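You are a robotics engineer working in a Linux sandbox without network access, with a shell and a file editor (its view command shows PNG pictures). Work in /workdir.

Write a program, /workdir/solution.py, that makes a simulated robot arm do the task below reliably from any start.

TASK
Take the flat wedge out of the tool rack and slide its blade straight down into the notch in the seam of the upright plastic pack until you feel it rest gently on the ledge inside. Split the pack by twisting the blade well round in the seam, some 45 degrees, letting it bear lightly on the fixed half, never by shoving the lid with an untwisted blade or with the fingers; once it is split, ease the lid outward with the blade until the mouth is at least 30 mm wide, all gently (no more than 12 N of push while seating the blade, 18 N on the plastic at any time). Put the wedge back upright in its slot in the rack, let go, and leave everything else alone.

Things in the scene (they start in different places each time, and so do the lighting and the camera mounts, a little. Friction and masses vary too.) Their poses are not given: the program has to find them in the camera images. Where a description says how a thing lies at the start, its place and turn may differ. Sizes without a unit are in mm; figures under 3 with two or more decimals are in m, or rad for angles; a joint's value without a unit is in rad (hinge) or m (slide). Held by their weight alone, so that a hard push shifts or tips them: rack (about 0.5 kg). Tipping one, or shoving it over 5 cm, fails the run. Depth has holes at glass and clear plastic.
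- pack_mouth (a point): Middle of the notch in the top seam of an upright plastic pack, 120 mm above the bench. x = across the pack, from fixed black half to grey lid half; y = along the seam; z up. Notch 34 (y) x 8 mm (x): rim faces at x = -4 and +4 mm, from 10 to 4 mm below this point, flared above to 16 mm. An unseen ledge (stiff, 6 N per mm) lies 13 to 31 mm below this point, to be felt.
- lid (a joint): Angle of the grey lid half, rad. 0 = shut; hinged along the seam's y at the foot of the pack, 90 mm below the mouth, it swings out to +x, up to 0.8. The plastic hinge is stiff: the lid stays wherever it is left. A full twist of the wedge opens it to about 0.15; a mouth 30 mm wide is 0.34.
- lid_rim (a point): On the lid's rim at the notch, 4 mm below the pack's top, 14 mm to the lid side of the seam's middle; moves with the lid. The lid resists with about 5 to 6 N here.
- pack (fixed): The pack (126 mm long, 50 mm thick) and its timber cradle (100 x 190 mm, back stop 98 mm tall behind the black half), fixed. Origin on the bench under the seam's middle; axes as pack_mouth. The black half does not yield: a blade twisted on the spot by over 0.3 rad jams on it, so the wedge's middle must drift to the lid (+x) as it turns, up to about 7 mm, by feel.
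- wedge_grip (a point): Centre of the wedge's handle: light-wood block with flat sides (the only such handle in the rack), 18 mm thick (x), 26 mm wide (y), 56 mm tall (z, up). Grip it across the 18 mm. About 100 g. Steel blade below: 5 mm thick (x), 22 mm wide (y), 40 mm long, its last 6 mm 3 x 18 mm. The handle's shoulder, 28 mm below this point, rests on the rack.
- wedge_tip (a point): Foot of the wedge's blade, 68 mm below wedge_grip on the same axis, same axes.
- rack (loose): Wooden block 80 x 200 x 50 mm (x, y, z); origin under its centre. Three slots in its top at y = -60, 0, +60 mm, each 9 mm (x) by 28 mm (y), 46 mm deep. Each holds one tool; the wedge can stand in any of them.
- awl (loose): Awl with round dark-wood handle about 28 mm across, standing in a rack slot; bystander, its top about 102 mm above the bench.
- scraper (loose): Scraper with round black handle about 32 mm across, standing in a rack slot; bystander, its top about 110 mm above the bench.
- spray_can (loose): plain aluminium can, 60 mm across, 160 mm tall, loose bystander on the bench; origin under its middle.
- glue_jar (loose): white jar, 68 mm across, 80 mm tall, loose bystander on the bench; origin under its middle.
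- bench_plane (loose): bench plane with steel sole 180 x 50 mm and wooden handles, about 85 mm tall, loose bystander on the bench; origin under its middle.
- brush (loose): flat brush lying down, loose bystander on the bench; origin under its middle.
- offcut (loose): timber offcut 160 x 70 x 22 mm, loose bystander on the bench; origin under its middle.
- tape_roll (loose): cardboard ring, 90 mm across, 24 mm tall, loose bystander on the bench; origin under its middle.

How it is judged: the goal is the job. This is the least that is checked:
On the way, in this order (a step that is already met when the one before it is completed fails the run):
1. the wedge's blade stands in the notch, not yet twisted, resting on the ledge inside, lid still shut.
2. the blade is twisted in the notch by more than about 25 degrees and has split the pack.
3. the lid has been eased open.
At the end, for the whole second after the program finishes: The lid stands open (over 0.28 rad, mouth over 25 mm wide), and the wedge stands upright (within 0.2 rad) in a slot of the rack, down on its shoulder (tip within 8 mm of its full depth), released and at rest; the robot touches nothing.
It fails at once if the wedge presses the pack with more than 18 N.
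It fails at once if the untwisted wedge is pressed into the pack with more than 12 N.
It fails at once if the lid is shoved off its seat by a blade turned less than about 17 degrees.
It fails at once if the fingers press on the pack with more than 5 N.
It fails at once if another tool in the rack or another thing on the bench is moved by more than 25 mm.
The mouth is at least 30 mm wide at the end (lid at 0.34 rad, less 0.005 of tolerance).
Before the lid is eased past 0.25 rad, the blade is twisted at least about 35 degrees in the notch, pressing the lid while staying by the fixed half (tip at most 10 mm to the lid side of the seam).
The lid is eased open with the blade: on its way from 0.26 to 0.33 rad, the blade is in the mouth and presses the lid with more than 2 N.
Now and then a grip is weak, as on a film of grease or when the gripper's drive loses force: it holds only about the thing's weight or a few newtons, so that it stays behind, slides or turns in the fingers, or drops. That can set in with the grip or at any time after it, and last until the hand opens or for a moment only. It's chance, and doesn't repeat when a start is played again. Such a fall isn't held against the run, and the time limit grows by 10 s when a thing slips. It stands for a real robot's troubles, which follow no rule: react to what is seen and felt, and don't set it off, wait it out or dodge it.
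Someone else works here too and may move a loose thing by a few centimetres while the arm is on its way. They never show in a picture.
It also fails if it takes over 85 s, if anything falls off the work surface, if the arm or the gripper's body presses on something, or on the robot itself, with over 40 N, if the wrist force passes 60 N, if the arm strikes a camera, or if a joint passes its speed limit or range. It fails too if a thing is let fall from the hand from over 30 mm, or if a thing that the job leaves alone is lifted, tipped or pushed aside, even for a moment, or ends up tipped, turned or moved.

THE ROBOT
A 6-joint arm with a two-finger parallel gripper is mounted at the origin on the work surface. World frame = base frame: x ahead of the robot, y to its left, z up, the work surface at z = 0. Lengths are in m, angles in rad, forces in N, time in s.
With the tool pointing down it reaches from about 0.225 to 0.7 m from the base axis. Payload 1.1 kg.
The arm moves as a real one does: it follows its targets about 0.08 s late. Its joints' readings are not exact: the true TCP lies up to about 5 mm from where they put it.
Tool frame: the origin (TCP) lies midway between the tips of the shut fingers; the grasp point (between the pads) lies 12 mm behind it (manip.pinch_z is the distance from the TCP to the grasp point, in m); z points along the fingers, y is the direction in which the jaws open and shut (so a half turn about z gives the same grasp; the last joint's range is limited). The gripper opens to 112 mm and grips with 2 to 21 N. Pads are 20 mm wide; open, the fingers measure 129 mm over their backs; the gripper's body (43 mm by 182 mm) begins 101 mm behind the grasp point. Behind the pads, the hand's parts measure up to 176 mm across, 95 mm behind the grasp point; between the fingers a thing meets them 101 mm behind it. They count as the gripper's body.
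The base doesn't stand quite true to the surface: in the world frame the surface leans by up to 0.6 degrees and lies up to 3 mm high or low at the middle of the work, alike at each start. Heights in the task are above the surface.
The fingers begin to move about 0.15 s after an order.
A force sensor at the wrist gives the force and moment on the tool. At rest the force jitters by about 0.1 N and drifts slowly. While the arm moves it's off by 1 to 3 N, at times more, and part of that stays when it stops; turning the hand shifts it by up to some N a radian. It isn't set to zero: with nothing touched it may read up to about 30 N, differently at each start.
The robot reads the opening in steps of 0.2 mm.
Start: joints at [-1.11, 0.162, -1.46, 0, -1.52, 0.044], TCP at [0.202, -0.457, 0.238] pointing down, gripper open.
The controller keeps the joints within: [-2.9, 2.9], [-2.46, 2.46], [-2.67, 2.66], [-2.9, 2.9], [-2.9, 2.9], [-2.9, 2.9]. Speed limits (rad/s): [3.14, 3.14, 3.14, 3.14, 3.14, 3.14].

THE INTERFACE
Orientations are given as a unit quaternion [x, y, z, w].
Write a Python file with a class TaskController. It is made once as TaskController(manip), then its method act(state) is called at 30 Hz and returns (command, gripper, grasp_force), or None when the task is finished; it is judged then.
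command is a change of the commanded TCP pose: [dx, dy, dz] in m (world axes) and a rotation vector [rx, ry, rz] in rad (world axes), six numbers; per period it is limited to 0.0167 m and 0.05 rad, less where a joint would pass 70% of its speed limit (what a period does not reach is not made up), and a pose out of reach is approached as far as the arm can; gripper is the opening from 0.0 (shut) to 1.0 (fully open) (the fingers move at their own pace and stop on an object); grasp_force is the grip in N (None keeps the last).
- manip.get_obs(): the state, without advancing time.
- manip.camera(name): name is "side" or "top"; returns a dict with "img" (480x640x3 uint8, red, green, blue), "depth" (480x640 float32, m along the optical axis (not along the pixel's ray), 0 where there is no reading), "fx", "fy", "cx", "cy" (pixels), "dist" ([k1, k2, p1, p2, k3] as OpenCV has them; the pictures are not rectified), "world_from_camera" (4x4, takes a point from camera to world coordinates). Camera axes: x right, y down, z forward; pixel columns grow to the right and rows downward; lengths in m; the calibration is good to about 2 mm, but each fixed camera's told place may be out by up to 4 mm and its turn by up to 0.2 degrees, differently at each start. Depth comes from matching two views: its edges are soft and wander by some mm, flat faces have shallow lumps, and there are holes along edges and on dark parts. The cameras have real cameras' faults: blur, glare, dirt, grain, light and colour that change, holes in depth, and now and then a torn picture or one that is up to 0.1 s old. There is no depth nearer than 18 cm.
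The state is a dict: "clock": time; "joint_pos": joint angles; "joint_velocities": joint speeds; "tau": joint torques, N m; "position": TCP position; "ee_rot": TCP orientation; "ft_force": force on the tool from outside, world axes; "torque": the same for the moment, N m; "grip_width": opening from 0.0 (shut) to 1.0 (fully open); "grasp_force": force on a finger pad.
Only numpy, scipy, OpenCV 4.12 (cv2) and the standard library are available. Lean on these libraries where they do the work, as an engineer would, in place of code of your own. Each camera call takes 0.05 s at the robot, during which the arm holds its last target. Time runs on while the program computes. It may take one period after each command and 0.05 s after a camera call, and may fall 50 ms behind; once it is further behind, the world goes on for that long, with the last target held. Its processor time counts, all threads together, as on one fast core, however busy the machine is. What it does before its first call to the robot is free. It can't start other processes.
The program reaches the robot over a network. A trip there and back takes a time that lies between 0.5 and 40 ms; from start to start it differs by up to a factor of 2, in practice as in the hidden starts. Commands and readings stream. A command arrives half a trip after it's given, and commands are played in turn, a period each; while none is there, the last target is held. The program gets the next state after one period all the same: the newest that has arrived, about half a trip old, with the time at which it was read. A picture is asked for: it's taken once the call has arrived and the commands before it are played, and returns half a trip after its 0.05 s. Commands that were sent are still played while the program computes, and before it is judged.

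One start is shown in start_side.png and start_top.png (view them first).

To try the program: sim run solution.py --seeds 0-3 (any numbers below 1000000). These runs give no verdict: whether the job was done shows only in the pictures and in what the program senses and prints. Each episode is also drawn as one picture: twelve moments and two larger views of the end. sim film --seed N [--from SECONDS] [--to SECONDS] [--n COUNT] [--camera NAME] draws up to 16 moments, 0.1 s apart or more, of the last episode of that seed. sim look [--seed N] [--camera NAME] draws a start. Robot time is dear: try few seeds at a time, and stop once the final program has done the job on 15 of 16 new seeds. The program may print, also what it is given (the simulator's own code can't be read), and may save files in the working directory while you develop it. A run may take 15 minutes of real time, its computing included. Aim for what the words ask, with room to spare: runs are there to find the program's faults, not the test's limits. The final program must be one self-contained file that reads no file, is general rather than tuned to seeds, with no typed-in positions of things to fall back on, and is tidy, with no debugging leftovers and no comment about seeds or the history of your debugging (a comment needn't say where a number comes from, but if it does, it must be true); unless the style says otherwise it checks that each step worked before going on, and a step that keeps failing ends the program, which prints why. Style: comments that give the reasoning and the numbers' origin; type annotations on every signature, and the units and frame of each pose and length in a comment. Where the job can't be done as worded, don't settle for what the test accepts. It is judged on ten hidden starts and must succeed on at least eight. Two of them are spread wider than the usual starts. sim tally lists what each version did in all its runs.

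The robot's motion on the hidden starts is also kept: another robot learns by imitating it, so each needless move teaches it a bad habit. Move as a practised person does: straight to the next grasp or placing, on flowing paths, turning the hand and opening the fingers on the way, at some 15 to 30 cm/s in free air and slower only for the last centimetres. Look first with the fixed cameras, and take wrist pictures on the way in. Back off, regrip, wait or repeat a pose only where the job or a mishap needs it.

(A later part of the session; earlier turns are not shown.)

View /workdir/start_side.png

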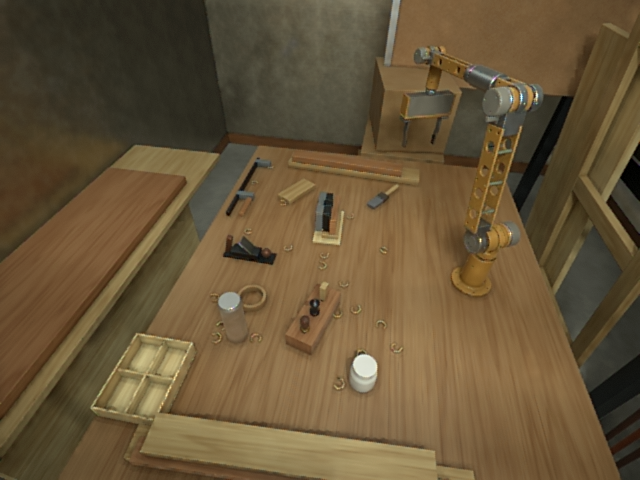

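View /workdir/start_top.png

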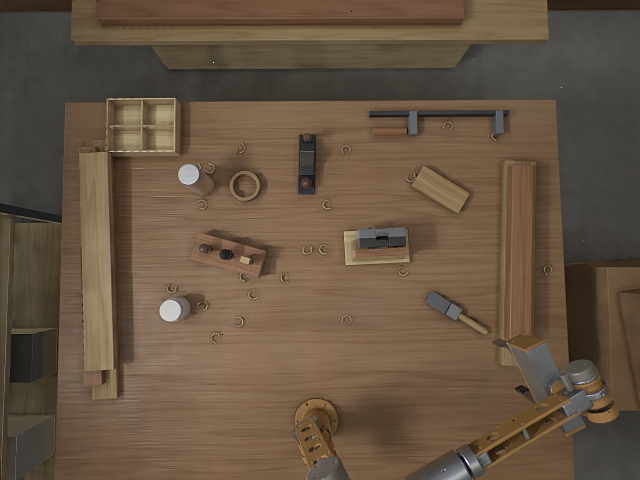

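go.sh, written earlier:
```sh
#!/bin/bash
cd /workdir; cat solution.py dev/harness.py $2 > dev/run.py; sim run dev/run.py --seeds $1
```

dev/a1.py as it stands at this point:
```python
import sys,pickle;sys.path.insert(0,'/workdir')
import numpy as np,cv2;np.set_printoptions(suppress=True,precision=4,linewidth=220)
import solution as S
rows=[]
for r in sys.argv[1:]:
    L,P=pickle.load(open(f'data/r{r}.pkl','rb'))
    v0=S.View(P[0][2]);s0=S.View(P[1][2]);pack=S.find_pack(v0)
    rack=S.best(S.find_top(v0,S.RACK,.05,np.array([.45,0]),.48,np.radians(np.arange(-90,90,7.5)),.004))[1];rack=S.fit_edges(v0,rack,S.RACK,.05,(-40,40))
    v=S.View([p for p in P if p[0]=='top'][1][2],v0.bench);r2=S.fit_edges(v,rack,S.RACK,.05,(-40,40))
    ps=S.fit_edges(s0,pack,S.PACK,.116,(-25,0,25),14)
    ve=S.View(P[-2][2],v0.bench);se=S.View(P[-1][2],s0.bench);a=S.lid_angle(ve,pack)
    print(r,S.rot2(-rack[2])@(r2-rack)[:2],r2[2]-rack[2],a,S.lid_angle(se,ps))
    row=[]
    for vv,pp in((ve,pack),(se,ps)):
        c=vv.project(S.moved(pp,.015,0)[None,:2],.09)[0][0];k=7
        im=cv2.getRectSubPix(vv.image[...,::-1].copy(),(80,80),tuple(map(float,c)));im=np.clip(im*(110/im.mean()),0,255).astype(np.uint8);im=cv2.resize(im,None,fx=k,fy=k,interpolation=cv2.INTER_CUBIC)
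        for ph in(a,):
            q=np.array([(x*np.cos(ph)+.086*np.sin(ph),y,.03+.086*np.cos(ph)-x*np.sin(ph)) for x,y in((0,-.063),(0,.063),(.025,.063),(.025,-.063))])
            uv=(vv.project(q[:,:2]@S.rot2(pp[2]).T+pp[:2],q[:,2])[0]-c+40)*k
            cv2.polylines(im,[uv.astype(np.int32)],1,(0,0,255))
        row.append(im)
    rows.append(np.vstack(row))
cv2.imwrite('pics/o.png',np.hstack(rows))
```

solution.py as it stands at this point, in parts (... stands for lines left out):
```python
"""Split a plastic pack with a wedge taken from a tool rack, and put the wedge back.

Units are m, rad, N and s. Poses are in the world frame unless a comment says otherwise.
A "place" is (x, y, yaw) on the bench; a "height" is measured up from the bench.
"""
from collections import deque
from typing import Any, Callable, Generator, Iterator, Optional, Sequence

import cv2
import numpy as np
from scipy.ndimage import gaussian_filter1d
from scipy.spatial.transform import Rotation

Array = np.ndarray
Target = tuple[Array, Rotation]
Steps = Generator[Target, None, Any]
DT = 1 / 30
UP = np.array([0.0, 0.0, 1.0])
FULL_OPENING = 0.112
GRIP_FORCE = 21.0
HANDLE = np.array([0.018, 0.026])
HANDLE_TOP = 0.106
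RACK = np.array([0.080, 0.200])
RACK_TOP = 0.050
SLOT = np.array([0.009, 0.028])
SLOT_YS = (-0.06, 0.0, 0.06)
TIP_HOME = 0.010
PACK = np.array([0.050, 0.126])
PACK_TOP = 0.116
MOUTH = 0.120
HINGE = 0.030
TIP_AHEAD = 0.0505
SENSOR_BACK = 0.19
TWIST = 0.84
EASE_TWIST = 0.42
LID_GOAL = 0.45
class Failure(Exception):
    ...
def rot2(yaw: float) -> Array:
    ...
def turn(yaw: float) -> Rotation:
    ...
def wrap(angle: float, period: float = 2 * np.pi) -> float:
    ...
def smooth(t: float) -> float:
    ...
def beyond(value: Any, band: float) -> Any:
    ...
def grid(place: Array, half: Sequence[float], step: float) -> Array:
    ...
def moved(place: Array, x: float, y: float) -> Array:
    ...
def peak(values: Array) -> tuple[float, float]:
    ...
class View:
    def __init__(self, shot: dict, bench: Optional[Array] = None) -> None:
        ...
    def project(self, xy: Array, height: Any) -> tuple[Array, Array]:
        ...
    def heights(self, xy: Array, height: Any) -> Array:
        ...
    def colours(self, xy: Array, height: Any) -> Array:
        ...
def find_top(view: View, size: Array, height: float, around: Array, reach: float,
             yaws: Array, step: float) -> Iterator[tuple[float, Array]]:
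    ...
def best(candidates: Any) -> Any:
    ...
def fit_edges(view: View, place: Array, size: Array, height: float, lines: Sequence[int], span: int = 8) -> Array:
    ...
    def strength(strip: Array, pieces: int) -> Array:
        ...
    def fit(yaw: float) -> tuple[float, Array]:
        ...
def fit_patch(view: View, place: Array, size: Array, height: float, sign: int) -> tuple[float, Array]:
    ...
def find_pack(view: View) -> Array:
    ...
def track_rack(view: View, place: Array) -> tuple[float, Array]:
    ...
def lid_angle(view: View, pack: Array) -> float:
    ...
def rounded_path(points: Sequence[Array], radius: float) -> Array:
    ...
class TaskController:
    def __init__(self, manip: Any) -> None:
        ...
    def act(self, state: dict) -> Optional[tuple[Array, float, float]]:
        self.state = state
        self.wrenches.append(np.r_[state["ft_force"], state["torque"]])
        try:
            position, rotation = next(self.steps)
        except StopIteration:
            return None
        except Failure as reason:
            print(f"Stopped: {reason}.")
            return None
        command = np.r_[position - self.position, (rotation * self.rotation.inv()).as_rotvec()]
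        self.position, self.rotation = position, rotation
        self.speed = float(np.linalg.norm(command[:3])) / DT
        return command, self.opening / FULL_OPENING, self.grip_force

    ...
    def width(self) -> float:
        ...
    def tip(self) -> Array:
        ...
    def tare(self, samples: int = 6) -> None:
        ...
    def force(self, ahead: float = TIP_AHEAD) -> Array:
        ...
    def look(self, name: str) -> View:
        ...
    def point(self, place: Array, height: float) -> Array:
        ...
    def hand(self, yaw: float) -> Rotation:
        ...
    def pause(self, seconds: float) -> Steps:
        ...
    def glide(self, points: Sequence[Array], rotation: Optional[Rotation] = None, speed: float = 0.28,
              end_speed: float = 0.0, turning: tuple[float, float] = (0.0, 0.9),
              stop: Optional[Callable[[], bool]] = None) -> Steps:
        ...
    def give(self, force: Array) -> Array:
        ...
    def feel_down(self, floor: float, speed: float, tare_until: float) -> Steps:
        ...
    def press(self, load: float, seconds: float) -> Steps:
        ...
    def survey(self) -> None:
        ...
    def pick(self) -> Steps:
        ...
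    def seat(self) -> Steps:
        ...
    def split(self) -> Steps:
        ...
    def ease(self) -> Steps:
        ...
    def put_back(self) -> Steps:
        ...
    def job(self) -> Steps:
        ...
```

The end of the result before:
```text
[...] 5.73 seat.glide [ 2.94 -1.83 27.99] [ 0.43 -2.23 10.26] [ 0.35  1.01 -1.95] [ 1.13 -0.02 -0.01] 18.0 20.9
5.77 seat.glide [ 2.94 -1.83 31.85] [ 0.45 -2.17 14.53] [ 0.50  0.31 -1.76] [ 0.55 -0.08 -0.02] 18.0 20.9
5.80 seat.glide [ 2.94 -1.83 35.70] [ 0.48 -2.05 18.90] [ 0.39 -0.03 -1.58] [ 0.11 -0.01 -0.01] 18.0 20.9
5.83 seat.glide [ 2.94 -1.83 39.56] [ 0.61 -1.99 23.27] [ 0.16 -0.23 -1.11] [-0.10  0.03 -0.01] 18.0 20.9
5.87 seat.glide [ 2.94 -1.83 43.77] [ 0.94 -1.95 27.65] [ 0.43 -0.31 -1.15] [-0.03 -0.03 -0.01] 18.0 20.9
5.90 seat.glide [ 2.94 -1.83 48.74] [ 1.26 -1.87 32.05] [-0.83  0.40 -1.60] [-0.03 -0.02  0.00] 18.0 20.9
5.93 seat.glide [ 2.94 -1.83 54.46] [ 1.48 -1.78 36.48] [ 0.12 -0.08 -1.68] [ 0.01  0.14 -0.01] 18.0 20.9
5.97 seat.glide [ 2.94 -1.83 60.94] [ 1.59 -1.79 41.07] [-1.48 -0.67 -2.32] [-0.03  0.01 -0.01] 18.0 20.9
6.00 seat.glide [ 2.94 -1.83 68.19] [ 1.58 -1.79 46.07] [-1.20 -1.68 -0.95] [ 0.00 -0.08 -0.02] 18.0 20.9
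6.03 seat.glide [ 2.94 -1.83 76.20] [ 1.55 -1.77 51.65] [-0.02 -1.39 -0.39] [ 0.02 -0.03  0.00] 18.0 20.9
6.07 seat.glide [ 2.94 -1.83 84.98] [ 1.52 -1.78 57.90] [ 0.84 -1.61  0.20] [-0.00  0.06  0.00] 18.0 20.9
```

```bash
cd /workdir; cat > dev/k.py <<'E'
import pickle,numpy as np
from scipy.spatial.transform import Rotation as R
from scipy.optimize import least_squares
np.set_printoptions(suppress=True,precision=4,linewidth=200)
L=sum((pickle.load(open(f'data/r{i}.pkl','rb'))[0][::5] for i in range(3)),[])
Q=np.array([l['joint_pos'] for l in L]);P=np.array([l['position'] for l in L]);E=R.from_quat([l['ee_rot'] for l in L])
print(Q.min(0),Q.max(0))
import itertools
rv=lambda ax,a:R.from_rotvec(np.outer(a,ax))
Z,Y=np.array([0,0,1.]),np.array([0,1.,0])
res=[]
for s in itertools.product((1,-1),repeat=5):
    A=rv(Z,Q[:,0])*rv(Y,s[0]*Q[:,1]);B=A*rv(Y,s[1]*Q[:,2]);C=B*rv(Z,s[2]*Q[:,3])*rv(Y,s[3]*Q[:,4])*rv(Z,s[4]*Q[:,5])
    D=C.inv()*E;e=(D*D.mean().inv()).magnitude().max();res.append((e,s,D.mean().as_rotvec(),A,B,C))
res.sort(key=lambda r:r[0]);print([r[:3] for r in res[:3]])
_,s,_,A,B,C=res[0]
M=np.concatenate([np.tile(Z[None,:,None],(len(Q),1,1)),A.as_matrix(),B.as_matrix()[:,:,[0,2]],C.as_matrix()],2).reshape(-1,9)
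w=np.linalg.lstsq(M,P.ravel(),rcond=None)[0];print(w,np.abs(M@w-P.ravel()).max())
E
python3 dev/k.py
```

```text
[-1.1126 -0.0366 -1.7128 -0.0068 -1.6462  0.0376] [ 0.3182  0.697  -0.8546  0.0049 -1.1317  2.1663]
[(np.float64(6.118663356854933e-16), (1, -1, 1, -1, 1), array([-0.    , -0.    ,  3.1416])), (np.float64(0.013873256085264239), (1, -1, -1, -1, 1), array([-0.0009,  0.0002, -3.1415])), (np.float64(0.03202977586584442), (-1, 1, -1, 1, 1), array([-0.0017,  0.0005, -3.1415]))]
[ 0.1976 -0.     -0.0219  0.3835 -0.      0.4385 -0.      0.      0.3155] 0.0002500659333160016
```

```bash
cd /workdir; cat > solution.py <<'E'
"""Split a plastic pack with a wedge taken from a tool rack, and put the wedge back.

The fixed cameras place the things to within some millimetres; the rest is done by feel.

Units are m, rad, N and s. Points and forces are in the world frame unless a comment names another.
A "place" is (x, y, yaw) of a thing's frame on the bench, as the top camera has it.
A "height" is measured up from the bench, which is not quite the plane z = 0.
"""
from collections import deque
from typing import Any, Callable, Generator, Optional, Sequence

import cv2
import numpy as np
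from scipy.ndimage import gaussian_filter1d
from scipy.spatial.transform import Rotation

Array = np.ndarray
Steps = Generator[tuple[Array, Rotation], None, Any]  # yields the TCP's target pose (world), once a period

# The robot, from its description.
DT = 1 / 30  # s
UP = np.array([0.0, 0.0, 1.0])
POINT_DOWN = Rotation.from_rotvec([np.pi, 0.0, 0.0])
FIRST_TARGET = np.array([0.202, -0.457, 0.238])  # m, world: the TCP's start, from which commands are summed
WORK_MIDDLE = np.array([0.45, 0.0, 0.0])  # place in the middle of the arm's reach, about which searches are laid
FULL_OPENING = 0.112  # m
GRIP_FORCE = 21.0  # N, the most there is: pad friction alone keeps the wedge from turning
SENSOR_BACK = 0.19  # m from the TCP back to the force sensor, measured as moment over force

# The things, from their descriptions. Sizes are (x, y) in each thing's own frame, m; heights are in m.
HANDLE, HANDLE_TOP = np.array([0.018, 0.026]), 0.106  # the top's height while the wedge stands in the rack
RACK, RACK_TOP = np.array([0.080, 0.200]), 0.050
SLOT, SLOT_YS = np.array([0.009, 0.028]), (-0.06, 0.0, 0.06)
BLADE_LENGTH = 0.040
TIP_HOME = RACK_TOP - BLADE_LENGTH  # the tip's height in the rack
PACK, PACK_TOP = np.array([0.050, 0.126]), 0.116  # the flat top is level with the foot of the notch's flare
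MOUTH, HINGE, BACK_STOP = 0.120, 0.030, 0.098  # heights

# The plan.
TIP_AHEAD = 0.0505  # m from TCP to tip: the pads sit 6 mm below the handle's middle, for a shorter lever
TRAVEL_HEIGHT = 0.180  # m, of the tip: above the tallest thing, the 160 mm can
TWIST = 0.84  # rad, 48 degrees, so that a true 45 is reached
EASE_TWIST = 0.39  # rad: clear of the forbidden 17 degrees; at full twist the lid turns the wedge in the pads
LID_SPLIT = 0.14  # rad, the lid after the twist
LID_GOAL, LID_ENOUGH = 0.46, 0.365  # rad: 0.34 is asked for, and the camera reads it to about 0.02
RIM_RADIUS = 0.080  # m from the hinge to the rim's lower edge, on which the blade pushes


class Failure(Exception):
    """The job can't go on."""


class Mishap(Exception):
    """The wedge is not in the fingers, so it has to be looked for."""


# ---------------------------------------------------------------- geometry

def rot2(yaw: float) -> Array:
    return np.array([[np.cos(yaw), -np.sin(yaw)], [np.sin(yaw), np.cos(yaw)]])


def turn(yaw: float) -> Rotation:
    return Rotation.from_rotvec(yaw * UP)


def axes_of(yaw: float) -> Array:
    """The x and y axes (rows, world) of a level frame turned by yaw."""
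    return turn(yaw).as_matrix().T[:2]


def wrap(angle: float) -> float:
    return (angle + np.pi) % (2 * np.pi) - np.pi


def smooth(t: float) -> float:
    """An S-curve from 0 to 1 as t goes from 0 to 1."""
    t = min(max(t, 0.0), 1.0)
    return t * t * (3 - 2 * t)


def beyond(value: Any, band: float) -> Any:
    """What is left of value outside a dead band."""
    return value - np.clip(value, -band, band)


def moved(place: Array, x: float, y: float) -> Array:
    """The place shifted by (x, y), m in its own frame."""
    return np.r_[place[:2] + rot2(place[2]) @ [x, y], place[2]]


def grid(place: Array, half: Sequence[float], step: float) -> Array:
    """World (x, y) of a grid about a place; rows run along its x, out to +-half, m."""
    a, b = (np.arange(-round(h / step), round(h / step) + 1) * step for h in half)
    return np.stack(np.meshgrid(a, b, indexing="ij"), -1) @ rot2(place[2]).T + place[:2]


def peak(values: Array) -> tuple[float, float]:
    """The fractional index of the greatest value, by a parabola, and that value."""
    i = int(np.clip(np.argmax(values), 1, len(values) - 2))
    a, b, c = values[i - 1:i + 2]
    return i + float(np.clip(0.5 * (a - c) / min(a - 2 * b + c, -1e-9), -1, 1)), float(b)


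def rounded_path(points: Sequence[Array]) -> Array:
    """Evenly spaced points (m, world) along a polyline whose corners are rounded over up to 50 mm."""
    parts = [points[0][None]]
    t = np.linspace(0, 1, 150)[:, None]
    for a, b, c in zip(points, points[1:], points[2:]):
        ends = [b + (p - b) * min(0.5, 0.05 / max(np.linalg.norm(p - b), 1e-9)) for p in (a, c)]
        parts.append((1 - t) ** 2 * ends[0] + 2 * t * (1 - t) * b + t ** 2 * ends[1])
    path = np.vstack(parts + [points[-1][None]])
    length = np.r_[0, np.cumsum(np.linalg.norm(np.diff(path, axis=0), axis=1))]
    even = np.linspace(0, length[-1], max(int(length[-1] / 0.002), 100))
    return np.stack([np.interp(even, length, axis) for axis in path.T], 1)


# ---------------------------------------------------------------- sight

class View:
    """One picture, sampled at points given by world (x, y) and height."""

    def __init__(self, shot: dict, bench: Optional[Array]) -> None:
        self.image, self.depth = shot["img"], shot["depth"]
        self.axes, self.eye = shot["world_from_camera"][:3, :3], shot["world_from_camera"][:3, 3]
        self.lens = np.array([shot["fx"], shot["fy"]]), np.array([shot["cx"], shot["cy"]])
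        self.bench = np.zeros(3) if bench is None else bench  # the plane z = bench . (x, y, 1), m
        if bench is None:
            self.bench = self.fit_bench()

    def fit_bench(self) -> Array:
        """Heights are taken from the bench as this camera sees it, which cancels most of its error."""
        xy = grid(WORK_MIDDLE, (0.25, 0.4), 0.008)
        z = self.heights(xy, 0.0).ravel()
        terms = np.c_[xy.reshape(-1, 2), np.ones(z.size)]
        plane = np.zeros(3)
        for band in (0.025, 0.012, 0.007, 0.006):  # m, narrowing to twice the depth noise
            near = np.abs(z - terms @ plane) < band
            plane = np.linalg.lstsq(terms[near], z[near], rcond=None)[0]
        return plane

    def project(self, xy: Array, height: Any) -> tuple[Array, Array]:
        """Pixels, and depths in m. Both cameras report zero distortion."""
        z = xy @ self.bench[:2] + self.bench[2] + height
        local = (np.concatenate([xy, z[..., None]], -1) - self.eye) @ self.axes
        return (local[..., :2] / local[..., 2:] * self.lens[0] + self.lens[1]).astype(np.float32), local[..., 2]

    def heights(self, xy: Array, height: Any) -> Array:
        """The height of what is seen on the ray through each point; NaN where there is no reading."""
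        pixels, expected = self.project(xy, height)
        depth = cv2.remap(self.depth, pixels, None, cv2.INTER_NEAREST)
        eye_height = self.eye[2] - self.eye[:2] @ self.bench[:2] - self.bench[2]
        return np.where(depth > 0, eye_height + (height - eye_height) * depth / expected, np.nan)

    def colours(self, xy: Array, height: Any) -> Array:
        """Log colours, so that contrasts don't depend on the light's strength."""
        patch = cv2.remap(self.image, self.project(xy, height)[0], None, cv2.INTER_LINEAR)
        return np.log(patch.astype(np.float32) + 8)


def box_contrast(image: Array, size: Array, margin: int) -> Array:
    """The mean within a box (rows, columns) about each pixel, less the mean in a ring round that box."""
    inner = tuple(int(round(s)) | 1 for s in size[::-1])
    outer = tuple(k + 2 * margin for k in inner)
    inside, both = (cv2.boxFilter(image, -1, k, normalize=False, borderType=cv2.BORDER_CONSTANT)
                    for k in (inner, outer))
    return inside / np.prod(inner) - (both - inside) / (np.prod(outer) - np.prod(inner))


def find_top(view: View, size: Array, height: float, near: Optional[Array] = None) -> tuple[float, Array]:
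    """Score (2 at best) and place of a level rectangle with lower ground round it, anywhere or near a place.

    Holes and taller things, the arm among them, count neither for nor against.
    """
    if near is None:
        near, reach, step, turns = WORK_MIDDLE, 0.48, 0.004, np.radians(np.arange(-90, 90, 7.5))
    else:
        reach, step, turns = 0.19, 0.003, np.linspace(-0.36, 0.36, 13)
    seen = view.heights(grid(np.r_[near[:2], 0.0], (reach, reach), step), height)
    evidence = (np.abs(seen - height) < 0.014).astype(np.float32) - (seen < height - 0.014)
    mid = (len(evidence) - 1) / 2
    found = []
    for yaw in near[2] + turns:
        turned = cv2.warpAffine(evidence, cv2.getRotationMatrix2D((mid, mid), -np.degrees(yaw), 1), evidence.shape)
        _, score, _, (j, i) = cv2.minMaxLoc(box_contrast(turned, size / step, round(0.016 / step)))
        found.append((score, moved(np.r_[near[:2], yaw], (i - mid) * step, (j - mid) * step)))
    return max(found, key=lambda item: item[0])


def fit_edges(view: View, place: Array, size: Array, height: float, lines: Sequence[int], span: int = 8) -> Array:
    """Refine a rectangle's place by up to span mm on its colour edges, which are truer than the depth's.

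    lines are the x (mm, its own frame) of its lengthwise edges. Patches have one pixel to the mm.
    """
    hx, hy = np.round(size * 500).astype(int)
    pad = span + 6
    shifts = np.arange(-span, span + 1)

    def strength(strip: Array, pieces: int) -> Array:
        # The root keeps one strong stray edge, such as a shadow's, from outvoting the rest.
        profiles = np.stack([part.mean(1) for part in np.array_split(strip, pieces, 1)], 1)
        return np.sqrt(np.linalg.norm(gaussian_filter1d(profiles, 1.5, axis=0, order=1), axis=2)).mean(1)

    def fit(yaw: float) -> tuple[float, Array]:
        trial = np.r_[place[:2], yaw]
        patch = view.colours(grid(trial, ((hx + pad) * 1e-3, (hy + pad) * 1e-3), 0.001), height)
        patch = 3 * patch - 2 * patch.mean(2, keepdims=True)  # hue counts thrice, as shadows hardly change it
        across = strength(patch[:, pad + 4:-pad - 4], 4)
        along = strength(patch[pad + 4:-pad - 4].transpose(1, 0, 2), 2)
        x, score_x = peak(sum(across[hx + pad + line + shifts] for line in lines))
        y, score_y = peak(along[pad + shifts] + along[pad + 2 * hy + shifts])
        return score_x + score_y / 2, moved(trial, (x - span) * 1e-3, (y - span) * 1e-3)

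    yaws = place[2] + np.linspace(-0.08, 0.08, 9)
    index = peak(np.array([fit(yaw)[0] for yaw in yaws]))[0]
    return fit(float(np.interp(index, np.arange(len(yaws)), yaws)))[1]


def fit_patch(view: View, place: Array, size: Array, height: float, sign: int) -> tuple[float, Array]:
    """Contrast and place of a light (sign 1) or dark (-1) rectangle within 10 mm; 0 if the arm hides it."""
    span, margin = 10, 4  # mm, and pixels
    mx, my = np.round(size * 500).astype(int) + margin
    xy = grid(place, ((mx + span) * 1e-3, (my + span) * 1e-3), 0.001)
    if np.mean(view.heights(xy, height) > HANDLE_TOP + 0.03) > 0.1:
        return 0.0, place
    score = sign * box_contrast(view.colours(xy, height).mean(2), size * 1000, margin)[mx:-mx, my:-my]
    i, j = np.unravel_index(score.argmax(), score.shape)
    return float(score.max()), moved(place, (peak(score[:, j])[0] - span) * 1e-3, (peak(score[i])[0] - span) * 1e-3)


def find_pack(view: View) -> Optional[Array]:
    score, place = find_top(view, PACK, PACK_TOP)
    if score < 1.0:
        return None
    # The back stop, 40 mm from the seam, marks the fixed half's side.
    behind, ahead = (np.mean(np.abs(view.heights(grid(moved(place, x, 0), (0.004, 0.05), 0.002), BACK_STOP)
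                                    - BACK_STOP) < 0.015) for x in (-0.04, 0.04))
    if ahead > behind:
        place[2] = wrap(place[2] + np.pi)
    return fit_edges(view, place, PACK, PACK_TOP, (-25, 0, 25))


def lid_angle(view: View, pack: Array) -> float:
    """The angle at which the lid's top best fits the depth, with a drop beyond its outer edge."""
    # Points in the shut pack's frame (m): on the lid's top and past it, on both sides of the notch.
    angle, across, along = np.meshgrid(np.arange(0.0, 0.8, 0.01), np.arange(0.004, 0.041, 0.003),
                                       np.r_[-0.055:-0.02:0.004, 0.022:0.056:0.004], indexing="ij")
    x = across * np.cos(angle) + (PACK_TOP - HINGE) * np.sin(angle)
    height = HINGE + (PACK_TOP - HINGE) * np.cos(angle) - across * np.sin(angle)
    xy = np.stack([x, along], -1) @ rot2(pack[2]).T + pack[:2]
    error = view.heights(xy.reshape(len(x), -1, 2), height.reshape(len(x), -1)).reshape(x.shape) - height
    evidence = (np.abs(error) < 0.01) * 1.0 - (error < -0.025)
    return 0.01 * peak(gaussian_filter1d(np.where(across < 0.026, evidence, -evidence).mean((1, 2)), 1.5))[0]


# ---------------------------------------------------------------- the arm

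class Arm:
    """Senses and motions. A motion is a generator that yields one target pose a period."""

    def __init__(self, manip: Any) -> None:
        self.manip = manip
        self.state: dict = {}
        self.wrenches: deque = deque(maxlen=10)  # the latest forces and moments, world axes
        self.zero = np.zeros(6)  # their reading with nothing touched
        self.position, self.rotation = FIRST_TARGET.copy(), POINT_DOWN  # the TCP's target, world
        self.speed = 0.0  # m/s, of that target
        self.opening, self.grip_force = FULL_OPENING, GRIP_FORCE  # m and N, as commanded
        self.holding = False

    def width(self) -> float:
        """The opening as read, m."""
        return self.state["grip_width"] * FULL_OPENING

    def grip_is_firm(self) -> bool:
        """False if the drive has lost force, or the pads aren't flat on an 18 mm handle."""
        return self.state["grasp_force"] > 0.6 * GRIP_FORCE and abs(self.width() - HANDLE[0]) < 0.0015

    def tip(self) -> Array:
        """Where the joints' readings put the wedge's tip, m, world."""
        return self.state["position"] + Rotation.from_quat(self.state["ee_rot"]).apply(TIP_AHEAD * UP)

    def tare(self) -> None:
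        self.zero = np.mean(list(self.wrenches)[-4:], 0)

    def force(self, ahead: float = TIP_AHEAD, samples: int = 2) -> Array:
        """The force (N, world) on a point that lies ahead of the TCP by so many m, the tool pointing down.

        Its level part is taken from the moment, which was measured to be far less noisy in motion.
        """
        wrench = np.mean(list(self.wrenches)[-samples:], 0) - self.zero
        lever = SENSOR_BACK + ahead
        return np.array([-wrench[4] / lever, wrench[3] / lever, wrench[2]])

    def bumped(self) -> bool:
        """A force well above what free motion makes the sensor read."""
        force = self.force()
        return force[2] > 6.0 or np.linalg.norm(force[:2]) > 2.5

    @staticmethod
    def give(force: Array) -> Array:
        """A level velocity (m/s, world) that yields to a force. The arm is soft, about 1 N/mm."""
        return np.r_[np.clip(0.005 * beyond(force[:2], 0.25), -0.012, 0.012), 0.0]

    def pause(self, seconds: float) -> Steps:
        for _ in range(round(seconds / DT)):
            yield self.position, self.rotation

    def glide(self, points: Sequence[Array], rotation: Optional[Rotation] = None, speed: float = 0.28,
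              end_speed: float = 0.0, accel: float = 0.7, turning: tuple[float, float] = (0.0, 0.9),
              stop: Optional[Callable[[], bool]] = None) -> Steps:
        """Flow past TCP points (m, world), turning during a share of the time. True if stop() cut it short."""
        path = rounded_path([self.position, *points])
        ds = max(float(np.linalg.norm(np.diff(path, axis=0), axis=1).mean()), 1e-8)
        bend = np.r_[0, np.linalg.norm(np.diff(path, 2, axis=0), axis=1) / ds ** 2, 0]
        # Squared speeds: limited by the bends, then by speeding up from the start and slowing to the end.
        squared = np.minimum(speed ** 2, 0.9 / (bend + 1e-6))
        squared[0], squared[-1] = self.speed ** 2, end_speed ** 2
        ramp = 2 * accel * ds * np.arange(len(path))
        squared = np.minimum.accumulate(squared - ramp) + ramp
        v = np.sqrt(np.maximum(np.minimum.accumulate((squared + ramp)[::-1])[::-1] - ramp, 0))
        times = np.r_[0, np.cumsum(2 * ds / (v[1:] + v[:-1]))]
        start = self.rotation
        spin = np.zeros(3) if rotation is None else (rotation * start.inv()).as_rotvec()
        turn_time = 1.5 * np.linalg.norm(spin) / 1.3 / (turning[1] - turning[0])  # at most 1.3 rad/s
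        ticks = int(np.ceil(max(times[-1], turn_time) / DT))
        for t in np.arange(1, ticks + 1) / ticks:
            if stop is not None and stop():
                yield from self.relax()
                return True
            share = smooth((t - turning[0]) / (turning[1] - turning[0]))
            yield (np.array([np.interp(t * times[-1], times, axis) for axis in path.T]),
                   Rotation.from_rotvec(share * spin) * start)
        return False

    def relax(self) -> Steps:
        """Take back the target's lead on the arm, which would otherwise turn into force."""
        back = self.state["position"] - self.position
        parts = int(np.linalg.norm(back) / 0.012) + 1
        for _ in range(parts):
            yield self.position + back / parts, self.rotation
        self.speed = 0.0

    def feel_down(self, floor: float, tare_above: float = np.inf) -> Steps:
        """Lower the wedge, yielding sideways, until it lands (True) or its tip is at z = floor (False).

        Above z = tare_above the zero follows the reading, since fast motion leaves an offset behind.
        """
        for _ in range(round(8 / DT)):
            if self.tip()[2] <= floor:
                return False
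            force = self.force()
            velocity = -0.021 * UP
            if self.tip()[2] > tare_above:
                if force[2] > 3.5:
                    break
                self.zero = np.mean(list(self.wrenches)[:7], 0)
            else:
                # The second test is for a weak grip, which passes on little more than the wedge's weight.
                if force[2] > 2.0 or self.force(samples=8)[2] > 1.25:
                    break
                velocity = velocity * np.clip(1.3 - np.linalg.norm(force[:2]) / 1.5, 0.25, 1.0) + self.give(force)
            yield self.position + velocity * DT, self.rotation
        yield np.r_[self.position[:2], self.state["position"][2] - 0.0005], self.rotation
        return True

    def land(self, floor: float, tare_above: float = np.inf, seconds: float = 0.4) -> Steps:
        """Feel down and rest with 3 N for a while. Returns the tip's z, or None if it got to z = floor."""
        for _ in range(6):
            if not (yield from self.feel_down(floor, tare_above)):
                return None
            tare_above, first = np.inf, self.tip()[2]
            for _ in range(round(seconds / DT)):
                force = self.force()
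                rise = np.clip(0.002 * (force[2] - 3.0), -0.006, 0.008)
                yield self.position + (self.give(force) + rise * UP) * DT, self.rotation
            if self.force(samples=4)[2] > 1.0 and (first - self.tip()[2] < 0.002 or np.linalg.norm(force[:2]) < 0.4):
                break  # else it was noise, or the blade is sliding down a slope
        return self.tip()[2]

    def feel_wall(self, direction: Array, limit: Array) -> Steps:
        """Slide along a level direction until 0.7 N is felt (True) or the TCP has passed the point limit."""
        for _ in range(round(3 / DT)):
            if self.force() @ direction < -0.7:
                return True
            if (self.state["position"] - limit) @ direction > 0:
                break
            yield self.position + 0.016 * DT * direction, self.rotation
        return False

    def centre_in_gap(self, direction: Array, play: float) -> Steps:
        """Go to the middle between two walls up to play m apart; False, and back, if they aren't there."""
        start = self.state["position"].copy()
        walls = [start]
        for way in (-direction, direction):
            if not (yield from self.feel_wall(way, walls[-1] + play * way)):
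                break
            walls.append(self.state["position"].copy())
        found = len(walls) == 3
        middle = (walls[1] + walls[2]) / 2 if found else start
        yield from self.glide([self.position + ((middle - self.position) @ direction) * direction], accel=0.2)
        return found

    def shut(self) -> Steps:
        """Close the last few mm gently, then squeeze."""
        while self.opening > HANDLE[0] - 0.004:
            self.opening -= 0.04 * DT
            yield self.position, self.rotation
        self.opening, self.grip_force = 0.0, GRIP_FORCE
        for _ in range(round(0.6 / DT)):
            if self.grip_is_firm():
                break
            yield self.position, self.rotation

    def let_go(self, opening: float) -> Steps:
        """Open to so many m; returns once the pads are clear of the handle."""
        clear = min(opening - 0.001, self.width() + 0.008)
        self.holding, self.opening = False, opening
        for _ in range(round(1 / DT)):
            if self.width() > clear:
                break
            yield self.position, self.rotation

    def regrip(self, rise: float = 0.0) -> Steps:
        """With the wedge standing on something, open a little, raise the hand by so many m, and grip afresh."""
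        yield from self.let_go(0.028)
        yield from self.glide([self.state["position"] + rise * UP], accel=0.2)
        yield from self.pause(0.2)
        self.tare()
        self.zero[2] -= 1.0  # the wedge's weight, which the hand is about to carry again
        yield from self.shut()
        self.holding = True


# ---------------------------------------------------------------- the job

class TaskController(Arm):
    def __init__(self, manip: Any) -> None:
        super().__init__(manip)
        self.benches: dict[str, Array] = {}  # each camera's bench plane
        self.pack, self.rack = np.zeros(3), np.zeros(3)  # places
        self.rack_from_side = np.zeros(3)  # the rack's place as the side camera has it
        self.slot, self.slot_y = np.zeros(3), 0.0  # the place of the wedge or its slot, and its y in the rack, m
        self.shift = np.zeros(2)  # m, world: from the top camera's (x, y) to the arm's
        self.jaw_turn = -np.pi / 2  # the tool's yaw less the rack's, at the grasp
        self.lid, self.is_split = 0.0, False
        self.steps = self.job()

    def act(self, state: dict) -> Optional[tuple[Array, float, float]]:
        if not self.state:
            x_axis = Rotation.from_quat(state["ee_rot"]).apply([1.0, 0.0, 0.0])
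            self.rotation = turn(np.arctan2(x_axis[1], x_axis[0])) * POINT_DOWN
        self.state = state
        self.wrenches.append(np.r_[state["ft_force"], state["torque"]])
        try:
            if self.holding and self.width() < 0.012:
                self.holding = False
                position, rotation = self.steps.throw(Mishap("the wedge left the fingers"))
            else:
                position, rotation = next(self.steps)
        except StopIteration:
            return None
        except Failure as reason:
            print(f"Stopped: {reason}.")
            return None
        # Kept inside the interface's limits, so that the target summed here stays the controller's.
        step, spin = position - self.position, (rotation * self.rotation.inv()).as_rotvec()
        step *= min(1.0, 0.016 / max(np.linalg.norm(step), 1e-9))
        spin *= min(1.0, 0.049 / max(np.linalg.norm(spin), 1e-9))
        self.position, self.rotation = self.position + step, Rotation.from_rotvec(spin) * self.rotation
        self.speed = float(np.linalg.norm(step)) / DT
        return np.r_[step, spin], self.opening / FULL_OPENING, self.grip_force

    def job(self) -> Steps:
        self.survey()
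        for _ in range(5):
            try:
                yield from self.pick()
                if self.lid < LID_ENOUGH:
                    yield from self.open_pack()
                if (yield from self.put_back()):
                    self.lid = lid_angle(self.look("top"), self.pack)
                    print('DBG lid', self.lid)
                    if self.lid >= LID_ENOUGH:
                        return
            except Mishap as reason:
                print(f"Mishap: {reason}.")
            if (yield from self.take_stock()) and self.lid >= LID_ENOUGH:
                return
        raise Failure("five tries did not get the job done")

    # ---- looking

    def look(self, camera: str) -> View:
        view = View(self.manip.camera(camera), self.benches.get(camera))
        self.benches[camera] = view.bench
        return view

    def point(self, place: Array, height: float) -> Array:
        """The point (m, world, as the arm reckons) at a height over a place."""
        bench = (self.benches["top"] + self.benches["side"]) / 2
        return np.r_[place[:2] + self.shift, bench @ np.r_[place[:2], 1.0] + height]

    def over(self, place: Array, height: float) -> Array:
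        """The TCP's point (m, world) that puts the upright wedge's tip at a height over a place."""
        return self.point(place, height + TIP_AHEAD)

    def jaw_turn_for(self, place: Array, usual: float) -> float:
        """usual, or half a turn from it if the last joint would be left too near its limit to twist."""
        last_joint = wrap(np.arctan2(place[1], place[0]) - place[2] - usual)
        return usual if -1.7 < last_joint < 2.7 else -usual

    def hand_at_rack(self) -> Rotation:
        return turn(self.slot[2] + self.jaw_turn) * POINT_DOWN

    def hand_at_pack(self, twist: float) -> Rotation:
        return turn(self.pack[2] + self.jaw_turn_for(self.pack, self.jaw_turn) + twist) * POINT_DOWN

    def survey(self) -> None:
        for _ in range(4):  # a picture may be torn
            self.benches = {}
            top, side = self.look("top"), self.look("side")
            pack = find_pack(top)
            self.rack = find_top(top, RACK, RACK_TOP)[1]
            if pack is not None and self.read_rack(top, wedge_in=True):
                break
        else:
            raise Failure("the pack, or the wedge in its rack, is not to be seen")
        self.pack = pack
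        self.rack_from_side = find_top(side, RACK, RACK_TOP, self.rack)[1]
        self.jaw_turn = self.jaw_turn_for(self.slot, self.jaw_turn)
        # The cameras err independently, so the truth is likeliest about half way between them.
        apart = fit_edges(side, pack, PACK, PACK_TOP, (-25, 0, 25), span=14) - pack
        self.shift = np.clip(0.45 * apart[:2], -0.005, 0.005)
        print('DBG survey', self.pack, self.slot, self.slot_y, self.shift)

    def read_rack(self, top: View, wedge_in: bool) -> bool:
        """Update the rack and the wedge (or its empty slot) from a top view; False if they aren't seen."""
        score, rack = find_top(top, RACK, RACK_TOP, self.rack)
        if score < 0.8:
            return False
        if score > 1.4:  # in full view
            rack = fit_edges(top, rack, RACK, RACK_TOP, (-40, 40))
        if wedge_in:  # the only light handle of the three
            contrast, slot, y = max(((*fit_patch(top, moved(rack, 0, y), HANDLE, HANDLE_TOP, 1), y) for y in SLOT_YS),
                                    key=lambda item: item[0])
        else:
            contrast, slot, y = *fit_patch(top, moved(rack, 0, self.slot_y), SLOT, RACK_TOP, -1), self.slot_y
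        print('DBG read_rack %.2f %.2f' % (score, contrast), slot - self.slot)
        if contrast < 0.16:  # measured: wedge and slot give 0.25 or more, the other handles about 0.1 at most
            return False
        self.rack, self.slot, self.slot_y = rack, slot, y
        return True

    def step_aside(self, place: Array) -> Steps:
        """Rise and swing off a place, away from the middle, so that the top camera sees it."""
        high = self.over(place, TRAVEL_HEIGHT)
        aside = turn(np.copysign(0.25, place[1])).apply(high)
        yield from self.glide([np.r_[self.position[:2], high[2]], aside])
        yield from self.pause(0.2)

    def follow_rack(self, wedge_in: bool) -> Steps:
        """Just before going down: if someone has moved the rack, find it again and return True.

        The hand hides the rack from above, so the side camera checks; it repeats to about 7 mm.
        """
        score, seen = find_top(self.look("side"), RACK, RACK_TOP, self.rack_from_side)
        change = seen - self.rack_from_side
        print('DBG side %.2f' % score, change)
        if score < 0.8 or (np.linalg.norm(change[:2]) < 0.012 and abs(change[2]) < 0.15):
            return False
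        self.rack_from_side, before = seen, self.slot
        if not self.read_rack(self.look("top"), wedge_in):
            yield from self.step_aside(self.slot)
            if not any(self.read_rack(self.look("top"), wedge_in) for _ in range(3)):
                raise Failure("the rack was moved and is not to be seen")
            return True
        return np.linalg.norm((self.slot - before)[:2]) > 0.001

    def take_stock(self) -> Steps:
        """After a mishap, see how lid and wedge stand. True if the wedge is right down in the rack."""
        self.holding, self.opening = False, 0.05
        yield from self.step_aside(self.slot)
        top = self.look("top")
        self.lid = lid_angle(top, self.pack)
        if not (self.read_rack(top, True) or self.read_rack(self.look("top"), True)):
            raise Failure("the wedge is not in the rack")
        self.rack_from_side = find_top(self.look("side"), RACK, RACK_TOP, self.rack)[1]
        top_height = np.nanmedian(top.heights(grid(self.slot, (0.003, 0.006), 0.001), HANDLE_TOP))
        print('DBG stock', self.lid, top_height)
        return not top_height > HANDLE_TOP + 0.004

    # ---- at the rack

    def come_down(self, height: float, wedge_in: bool) -> Steps:
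        """Travel to the slot and down to where the tip is, or would be, at a height; checks the rack."""
        def route(clear: float) -> list[Array]:
            end = self.over(self.slot, height)
            return [np.r_[end[:2], max(clear, end[2])], end]

        high = self.over(self.slot, TRAVEL_HEIGHT)[2]
        low = self.position[2] < high - 0.03
        climb = [np.r_[self.position[:2], high]] if low else []
        yield from self.glide(climb + route(high - 0.025 * wedge_in), self.hand_at_rack(), end_speed=0.09,
                              turning=(0.25 if low else 0.0, 0.85))
        if (yield from self.follow_rack(wedge_in)):
            yield from self.glide(route(self.position[2]), self.hand_at_rack(), end_speed=0.05)
        self.tare()

    def pick(self) -> Steps:
        self.opening = 0.046  # 14 mm to spare on either side
        yield from self.come_down(TIP_HOME + 0.075, wedge_in=True)
        grip = self.over(self.slot, TIP_HOME)
        if (yield from self.glide([grip], speed=0.12, accel=0.4, stop=self.bumped)):
            raise Mishap("the fingers met something on their way down")
        self.opening = 0.040
        yield from self.pause(0.13)
        # The rack slides under 2 N, so the hand must be centred before it squeezes. The first pad to touch
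        # slides the wedge in its play with about 0.3 N, and the opening just then tells where its middle is.
        across, offset = axes_of(self.slot[2])[0], None
        self.tare()
        while self.width() > HANDLE[0] + 0.0015 and self.opening > 0.008:
            push = self.force(0.0) @ across
            if abs(push) > 0.16:
                offset = np.copysign(self.width() + 0.0008 - HANDLE[0], push) / 2
                break
            self.opening -= 0.026 * DT
            yield self.position, self.rotation
        if offset is not None:
            error = (offset + (self.state["position"] - grip) @ across) * across
            self.shift = self.shift + error[:2]
            self.opening = self.width()
            yield from self.glide([grip + error], accel=0.3)
        yield from self.shut()
        print('DBG grasp', offset, self.shift, self.state['position'] - self.position, self.force(0))
        if not self.grip_is_firm() and abs(self.width() - HANDLE[0]) < 0.0015:
            yield from self.regrip()
        if abs(self.width() - HANDLE[0]) > 0.0015:
            yield from self.let_go(0.046)
            raise Mishap("the fingers did not close on the wedge's flats")
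        self.holding = True
        # The arm sways as it speeds up, so it starts gently while the blade is in the slot.
        yield from self.glide([self.position + 0.036 * UP], end_speed=0.1, accel=0.13)

    def find_gap(self, place: Array, top: float, deep: float, floor: float, play: tuple[float, float],
                 tries: Sequence[tuple[float, float]], rest: float) -> Steps:
        """Lower the tip into a slot or notch at a place, feeling about for it if it lands too soon.

        top, deep and floor are z (m, world): the opening, a depth that proves the tip is in, and the limit.
        play and tries are (x, y) in m, in the place's frame. Returns the tip's last z, or None at the floor.
        """
        axes, aim = axes_of(place[2]), self.position.copy()
        z = yield from self.land(floor, top + 0.004, rest)
        for x, y in [*tries, (np.nan, np.nan)]:
            print('DBG gap', None if z is None else top - z, axes @ (self.position - aim))
            inside = False
            # Between walls, the tip is in: the blade's step has caught, or the wedge has shifted in the pads.
            for _ in range(4):
                if z is None or z < deep:
                    return z
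                yield from self.glide([self.state["position"] + 0.003 * UP], accel=0.2)
                if not (yield from self.centre_in_gap(axes[0], play[0])):
                    break
                yield from self.centre_in_gap(axes[1], play[1])
                inside, before = True, z
                z = yield from self.land(floor, seconds=rest)
                print('DBG centred', None if z is None else top - z, axes @ (self.position - aim))
                if z is not None and z > before - 0.0015:
                    return z
            if inside:
                return (yield from self.land(floor, seconds=rest))
            if np.isnan(x):
                break
            lifted = np.r_[self.position[:2], self.state["position"][2] + 0.004]
            yield from self.glide([lifted, np.r_[(aim + [x, y] @ axes)[:2], lifted[2]]], accel=0.3)
            z = yield from self.land(floor, seconds=0.2)
        raise Failure("the blade found no way in")

    def put_back(self) -> Steps:
        """Stand the wedge in its slot and rise. True if its shoulder was felt to land where it should."""
        self.read_rack(self.look("top"), wedge_in=False)
        yield from self.come_down(RACK_TOP + 0.045, wedge_in=False)
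        yield from self.glide([self.over(self.slot, RACK_TOP + 0.012)], speed=0.09, end_speed=0.02, accel=0.3,
                              stop=self.bumped)
        top, home = self.point(self.slot, RACK_TOP)[2], self.point(self.slot, TIP_HOME)[2]
        # A wedge that has turned in the pads is off along the slot only, so the search mostly runs that way.
        tries = [(0, y) for y in (0.008, -0.008, 0.016, -0.016, 0.024, -0.024)]
        tries += [(x, y) for y in (0, 0.008, -0.008) for x in (0.0045, -0.0045)]
        z = yield from self.find_gap(self.slot, top, top - 0.011, top - 0.011, (0.008, 0.013), tries, 0.2)
        if z is None:
            z = yield from self.land(home - 0.005, seconds=0.1)
        print('DBG home', None if z is None else z - home)
        sure = z is not None and abs(z - home) < 0.003
        if not sure:  # loose pads guide it while it settles by its own weight
            yield from self.let_go(0.022)
            yield from self.pause(0.4)
        yield from self.let_go(0.040)
        yield from self.glide([self.position + 0.08 * UP], speed=0.2, accel=0.5)
        return sure

    # ---- at the pack

    def open_pack(self) -> Steps:
        # A pack that is split already is entered with the blade turned, in the middle of the wider gap.
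        twist = EASE_TWIST if self.is_split else 0.0
        place = moved(self.pack, self.lid * RIM_RADIUS / 2 if self.is_split else 0.0, 0.0)
        high = self.over(place, TRAVEL_HEIGHT + 0.01)
        yield from self.glide([np.r_[self.position[:2], high[2]], high, self.over(place, MOUTH + 0.018)],
                              self.hand_at_pack(twist), end_speed=0.02, turning=(0.15, 0.85))
        self.tare()
        mouth = self.point(self.pack, MOUTH)[2]
        if self.is_split:
            yield from self.feel_down(mouth - 0.024, mouth + 0.004)
        else:
            yield from self.seat(mouth)
            yield from self.split()
        yield from self.ease(mouth)

    def seat(self, mouth: float) -> Steps:
        """Rest the tip on the ledge, 13 to 31 mm below the mouth (z, m); heights are good to about 3 mm."""
        tries = [(-0.008, 0), (0.008, 0), (0, 0.011), (0, -0.011), (0, 0.022), (0, -0.022)]
        tries += [(x, y) for y in (0.011, -0.011) for x in (-0.008, 0.008)]
        floor = mouth - 0.037
        z = yield from self.find_gap(self.pack, mouth, mouth - 0.0105, floor, (0.011, 0.02), tries, 0.5)
        for _ in range(3):
            print('DBG seat', None if z is None else mouth - z, self.force(samples=4))
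            if z is not None and self.grip_is_firm() and self.force(samples=4)[2] > 2.3:
                return
            # The ledge holds the wedge, but the pads slide on it: grip afresh, higher if they slid far.
            yield from self.regrip(0.012 if z is None else 0.002)
            z = yield from self.land(floor, seconds=0.5)
        raise Failure("the blade did not come to rest on the ledge")

    def split(self) -> Steps:
        """Twist the blade between the halves, its middle drifting outward so that they share the load."""
        out = axes_of(self.pack[2])[0]
        ledge, ticks, drifted, moments, regrips = self.tip()[2], round(1.8 / DT), 0.0, [], 0
        for i in range(1, ticks + 5):
            if not self.grip_is_firm():
                if regrips == 2:
                    raise Failure("the fingers can't hold the wedge against the twist")
                regrips += 1
                yield from self.regrip()
            angle = TWIST * smooth(i / ticks)
            # Half the turned 22 x 5 mm blade's breadth, less half the 8 mm notch. Most of it is fed forward;
            # the rest comes by feel, which keeps the blade on the fixed half.
            drift = 0.7 * max(0.011 * np.sin(angle) + 0.0025 * np.cos(angle) - 0.004, 0.0)
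            force = self.force()
            rise = np.clip(0.002 * beyond(force[2] - 0.7, 0.5), -0.002, 0.006)  # leave under 1 N on the ledge
            if self.tip()[2] < ledge + 0.0005:
                rise = max(rise, 0.0)
            if np.linalg.norm(force) > 10:
                raise Failure("the blade jammed as it turned")
            moments.append(self.zero[5] - self.state["torque"][2])
            step = (self.give(force - 0.3 * out) + rise * UP) * DT + (drift - drifted) * out
            drifted = drift
            yield self.position + step, self.hand_at_pack(angle)
        print('DBG split', np.median(moments[ticks // 2:]), self.force())
        # The lid's 5 N across the blade makes about 0.1 N m.
        self.is_split = np.median(moments[ticks // 2:]) > 0.04
        if self.is_split:
            self.lid = LID_SPLIT
            yield from self.glide([self.position], self.hand_at_pack(EASE_TWIST), turning=(0.0, 1.0))

    def ease(self, mouth: float) -> Steps:
        """Push the lid outward with the blade, then unload it. mouth is z, m."""
        if not self.is_split:
            return
        out, along = axes_of(self.pack[2])
        needed = (LID_GOAL - self.lid) * RIM_RADIUS  # m of travel with the lid's resistance on the blade
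        start = furthest = self.tip()
        depth = min(start[2], mouth - 0.026)  # the rim sinks 20 mm below the mouth as it swings
        pushed = 0.0
        for i in range(round(5 / DT)):
            force, tip = self.force(), self.tip()
            if (tip - furthest) @ out > 0:
                pushed += (tip - furthest) @ out * (force @ out < -3.5)
                furthest = tip
            if pushed > needed or (tip - start) @ out > needed + 0.018 or np.linalg.norm(force) > 12:
                break
            # Sliding a little along the rim makes friction cancel part of the load on the blade's edge.
            slide = 0.005 if force @ out < -2 and (tip - start) @ along < 0.008 else 0.0
            rise = np.clip(max(3 * (depth - tip[2]), 0.004 * (force[2] - 1.5)), -0.01, 0.01)  # over the ledge
            velocity = 0.018 * smooth((i + 1) / 6) * out + slide * along + rise * UP
            yield self.position + velocity * DT, self.rotation
        print('DBG eased %.4f %.4f' % (pushed, needed), turn(-self.pack[2]).apply(self.tip() - start), self.force())
        self.lid += pushed / RIM_RADIUS
        yield from self.glide([self.state["position"] - 0.003 * out + 0.003 * UP], speed=0.04, end_speed=0.03)
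E
sed -i 's/P\[1\]\[2\]);pack/P[1][2],None);pack/; s/S.View(P\[0\]\[2\])/S.View(P[0][2],None)/' dev/a1.py
dev/go.sh 2-5
```

```text
seed 2: ran (24.17 s, 0.07 s of it while the program computed)
  peaks (forces smoothed over 0.04 s; joint_speed as a share of its limit): {'wrist_N': 7.74, 'joint_speed': 0.4}
  printed:
    DBG read_rack 1.60 0.43 [ 0.5776 -0.2322 -0.3141]
    DBG survey [ 0.4988  0.1384 -0.2836] [ 0.5776 -0.2322 -0.3141] -0.06 [-0.0003  0.0016]
    DBG side 1.30 [-0.0019  0.0038  0.    ]
    DBG grasp 0.0017298924731182792 [0.0019 0.0008] [-0.0012  0.0004 -0.0006] [-0.0431  0.0007  0.2412]
    DBG gap 0.0291110261034348 [0. 0.]
    DBG seat 0.0291110261034348 [0.0197 0.1006 3.6114]
    DBG split 0.10355315897661624 [ 0.1021  0.157  -0.7994]
    DBG eased 0.0258 0.0256 [ 0.0281  0.0064 -0.0004] [-7.2815  1.8231 -1.3482]
    DBG read_rack 1.61 0.38 [ 0.0001 -0.0027  0.0028]
    DBG side 1.28 [0.0009 0.0029 0.    ]
    DBG gap None [0. 0.]
    DBG home -0.0006793629198766811
    DBG lid 0.44633405109587737
    log 3 end 22.7
seed 3: ran (25.36 s, 0.05 s of it while the program computed)
  peaks (forces smoothed over 0.04 s; joint_speed as a share of its limit): {'wrist_N': 7.53, 'joint_speed': 0.4}
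  printed:
    DBG read_rack 1.58 0.29 [ 0.553  0.203 -0.243]
    DBG survey [ 0.4803 -0.1828  0.0551] [ 0.553  0.203 -0.243] 0.06 [0.0002 0.0035]
    DBG side 1.34 [0.0007 0.0029 0.    ]
    DBG grasp 0.0034881720430107524 [0.0042 0.0025] [-0.0014 -0.0001  0.    ] [-0.3017  0.1514 -0.0896]
    DBG gap 0.027803157433676617 [-0.0023  0.0003]
    DBG seat 0.027803157433676617 [0.0305 0.1707 3.7197]
    DBG split 0.1144341980987224 [ 0.0468  0.4289 -0.2241]
    DBG eased 0.0271 0.0256 [0.0305 0.0082 0.0004] [-6.8574 -0.7417 -1.3429]
    DBG read_rack 1.63 0.77 [-0.001  -0.0008 -0.0015]
    DBG side 1.37 [0. 0. 0.]
    DBG gap None [0. 0.]
    DBG home 2.545822338252679e-05
    DBG lid 0.43489609460852835
    log 5 end 23.9
seed 4: ran (23.57 s, 0.06 s of it while the program computed)
  peaks (forces smoothed over 0.04 s; joint_speed as a share of its limit): {'wrist_N': 7.5, 'joint_speed': 0.4}
  printed:
    DBG read_rack 1.64 0.43 [ 0.5721 -0.1898 -0.2352]
    DBG survey [ 0.5969  0.1736 -0.3127] [ 0.5721 -0.1898 -0.2352] 0.06 [-0.0004  0.0007]
    DBG side 1.27 [-0.0022  0.0036  0.    ]
    DBG grasp 0.005136559139784945 [ 0.0053 -0.0007] [-0.0016  0.0004  0.0003] [-0.3751  0.1039  0.39  ]
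    DBG gap 0.020346324952648015 [-0.0016 -0.0006]
    DBG seat 0.020346324952648015 [0.0117 0.0637 2.9861]
    DBG split 0.14963182625444882 [ 0.0763 -0.0182 -0.8905]
    DBG eased 0.0259 0.0256 [ 0.0283  0.009  -0.0077] [-6.9076  1.7945 -1.2322]
    DBG read_rack 1.68 0.47 [-0.0007 -0.0005  0.0007]
    DBG side 1.33 [0. 0. 0.]
    DBG gap None [0. 0.]
    DBG home 0.00031290889208144407
    DBG lid 0.44719456221733184
    log 4 end 22.1
seed 5: stopped at 85.00 s: out of time (85.0 s, 0.05 s of it while the program computed)
  peaks (forces smoothed over 0.04 s; joint_speed as a share of its limit): {'wrist_N': 4.59, 'joint_speed': 0.55}
  printed:
    DBG read_rack 1.59 0.43 [ 0.5344  0.1281 -0.3206]
    DBG survey [ 0.4759 -0.1852 -0.1515] [ 0.5344  0.1281 -0.3206] -0.06 [ 0.0008 -0.0002]
    DBG side 1.50 [0. 0. 0.]
    DBG grasp 0.0017298924731182792 [ 0.003  -0.0009] [-0.0014 -0.     -0.0006] [-0.0397  0.0438 -0.5709]
    DBG gap 0.030840110014646482 [0. 0.]
    DBG seat 0.030840110014646482 [-0.0095  0.0529  2.7458]
    DBG split -0.1122541007336903 [ 0.6247 -0.2503 -1.0863]
    DBG read_rack 1.62 0.63 [ 0.0001 -0.0006 -0.0008]
    DBG side 1.60 [0. 0. 0.]
    DBG gap None [0. 0.]
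    DBG home -0.0006609138995376344
    DBG lid 0.10101556641578147
    DBG read_rack 1.42 0.42 [ 0.0003  0.0005 -0.0004]
    DBG stock 0.11549666145924628 0.1065584605030041
    DBG side 1.43 [-0.0009 -0.0028  0.    ]
    DBG grasp None [ 0.003  -0.0009] [0.0002 0.     0.0005] [0.0311 0.0004 0.6319]
    DBG gap 0.029637595331506186 [0. 0.]
    DBG seat 0.029637595331506186 [0.0742 0.1638 2.9106]
    DBG split -0.20669437499132298 [ 0.288   0.4818 -0.8584]
    DBG read_rack 1.53 0.64 [-0.0004 -0.0005  0.0004]
    DBG side 1.60 [0. 0. 0.]
    DBG gap None [0. 0.]
    DBG home 0.0004709657383877783
    DBG lid 0.10707586359212566
    DBG read_rack 1.41 0.42 [ 0.0004  0.0002 -0.0007]
    DBG stock 0.12819838951422746 0.10399469491583013
    DBG side 1.48 [0. 0. 0.]
    DBG grasp None [ 0.003  -0.0009] [0.0002 0.     0.0005] [0.0025 0.0236 0.3635]
    DBG gap 0.029792171351700703 [0. 0.]
    DBG seat 0.029792171351700703 [ 0.0462 -0.0317  3.7307]
    DBG split -0.2050520414466232 [ 0.1566  0.3881 -0.4965]
    DBG read_rack 1.62 0.64 [-0.0005 -0.0001 -0.    ]
    DBG side 1.59 [-0.0009 -0.0028  0.    ]
    DBG gap None [0. 0.]
    DBG home 0.0004522871657196316
    DBG lid 0.1052849279939961
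    DBG read_rack 1.40 0.42 [ 0.0005 -0.     -0.0004]
    DBG stock 0.11668384894157549 0.10499191755613202
    DBG side 1.52 [-0.001  -0.0028  0.    ]
    DBG grasp None [ 0.003  -0.0009] [0.0001 0.     0.0005] [ 0.0931 -0.0652  0.7331]
    DBG gap 0.029716342233181217 [0. 0.]
    DBG seat 0.029716342233181217 [ 0.2717 -0.0048  3.6559]
    DBG split -0.1923294003845062 [ 0.0908  0.0174 -0.9432]
    DBG read_rack 1.56 0.63 [-0.0005 -0.      0.0007]
    DBG side 1.52 [-0.001  -0.0028  0.    ]
    DBG gap None [0. 0.]
    DBG home 0.0004667363096720681
    DBG lid 0.1242202787159133
    DBG read_rack 1.45 0.43 [ 0.0005  0.0001 -0.0008]
    DBG stock 0.10536374134407607 0.10438861117424314
    DBG side 1.49 [-0.001  -0.0028  0.    ]
    DBG grasp None [ 0.003  -0.0009] [0.0001 0.     0.0005] [ 0.1391 -0.0368  0.4241]
seed 2 drawn, picture: /workdir/pics/film_20_2.png
seed 3 drawn, picture: /workdir/pics/film_20_3.png
seed 4 drawn, picture: /workdir/pics/film_20_4.png
seed 5 drawn, picture: /workdir/pics/film_20_5.png
4 run
```

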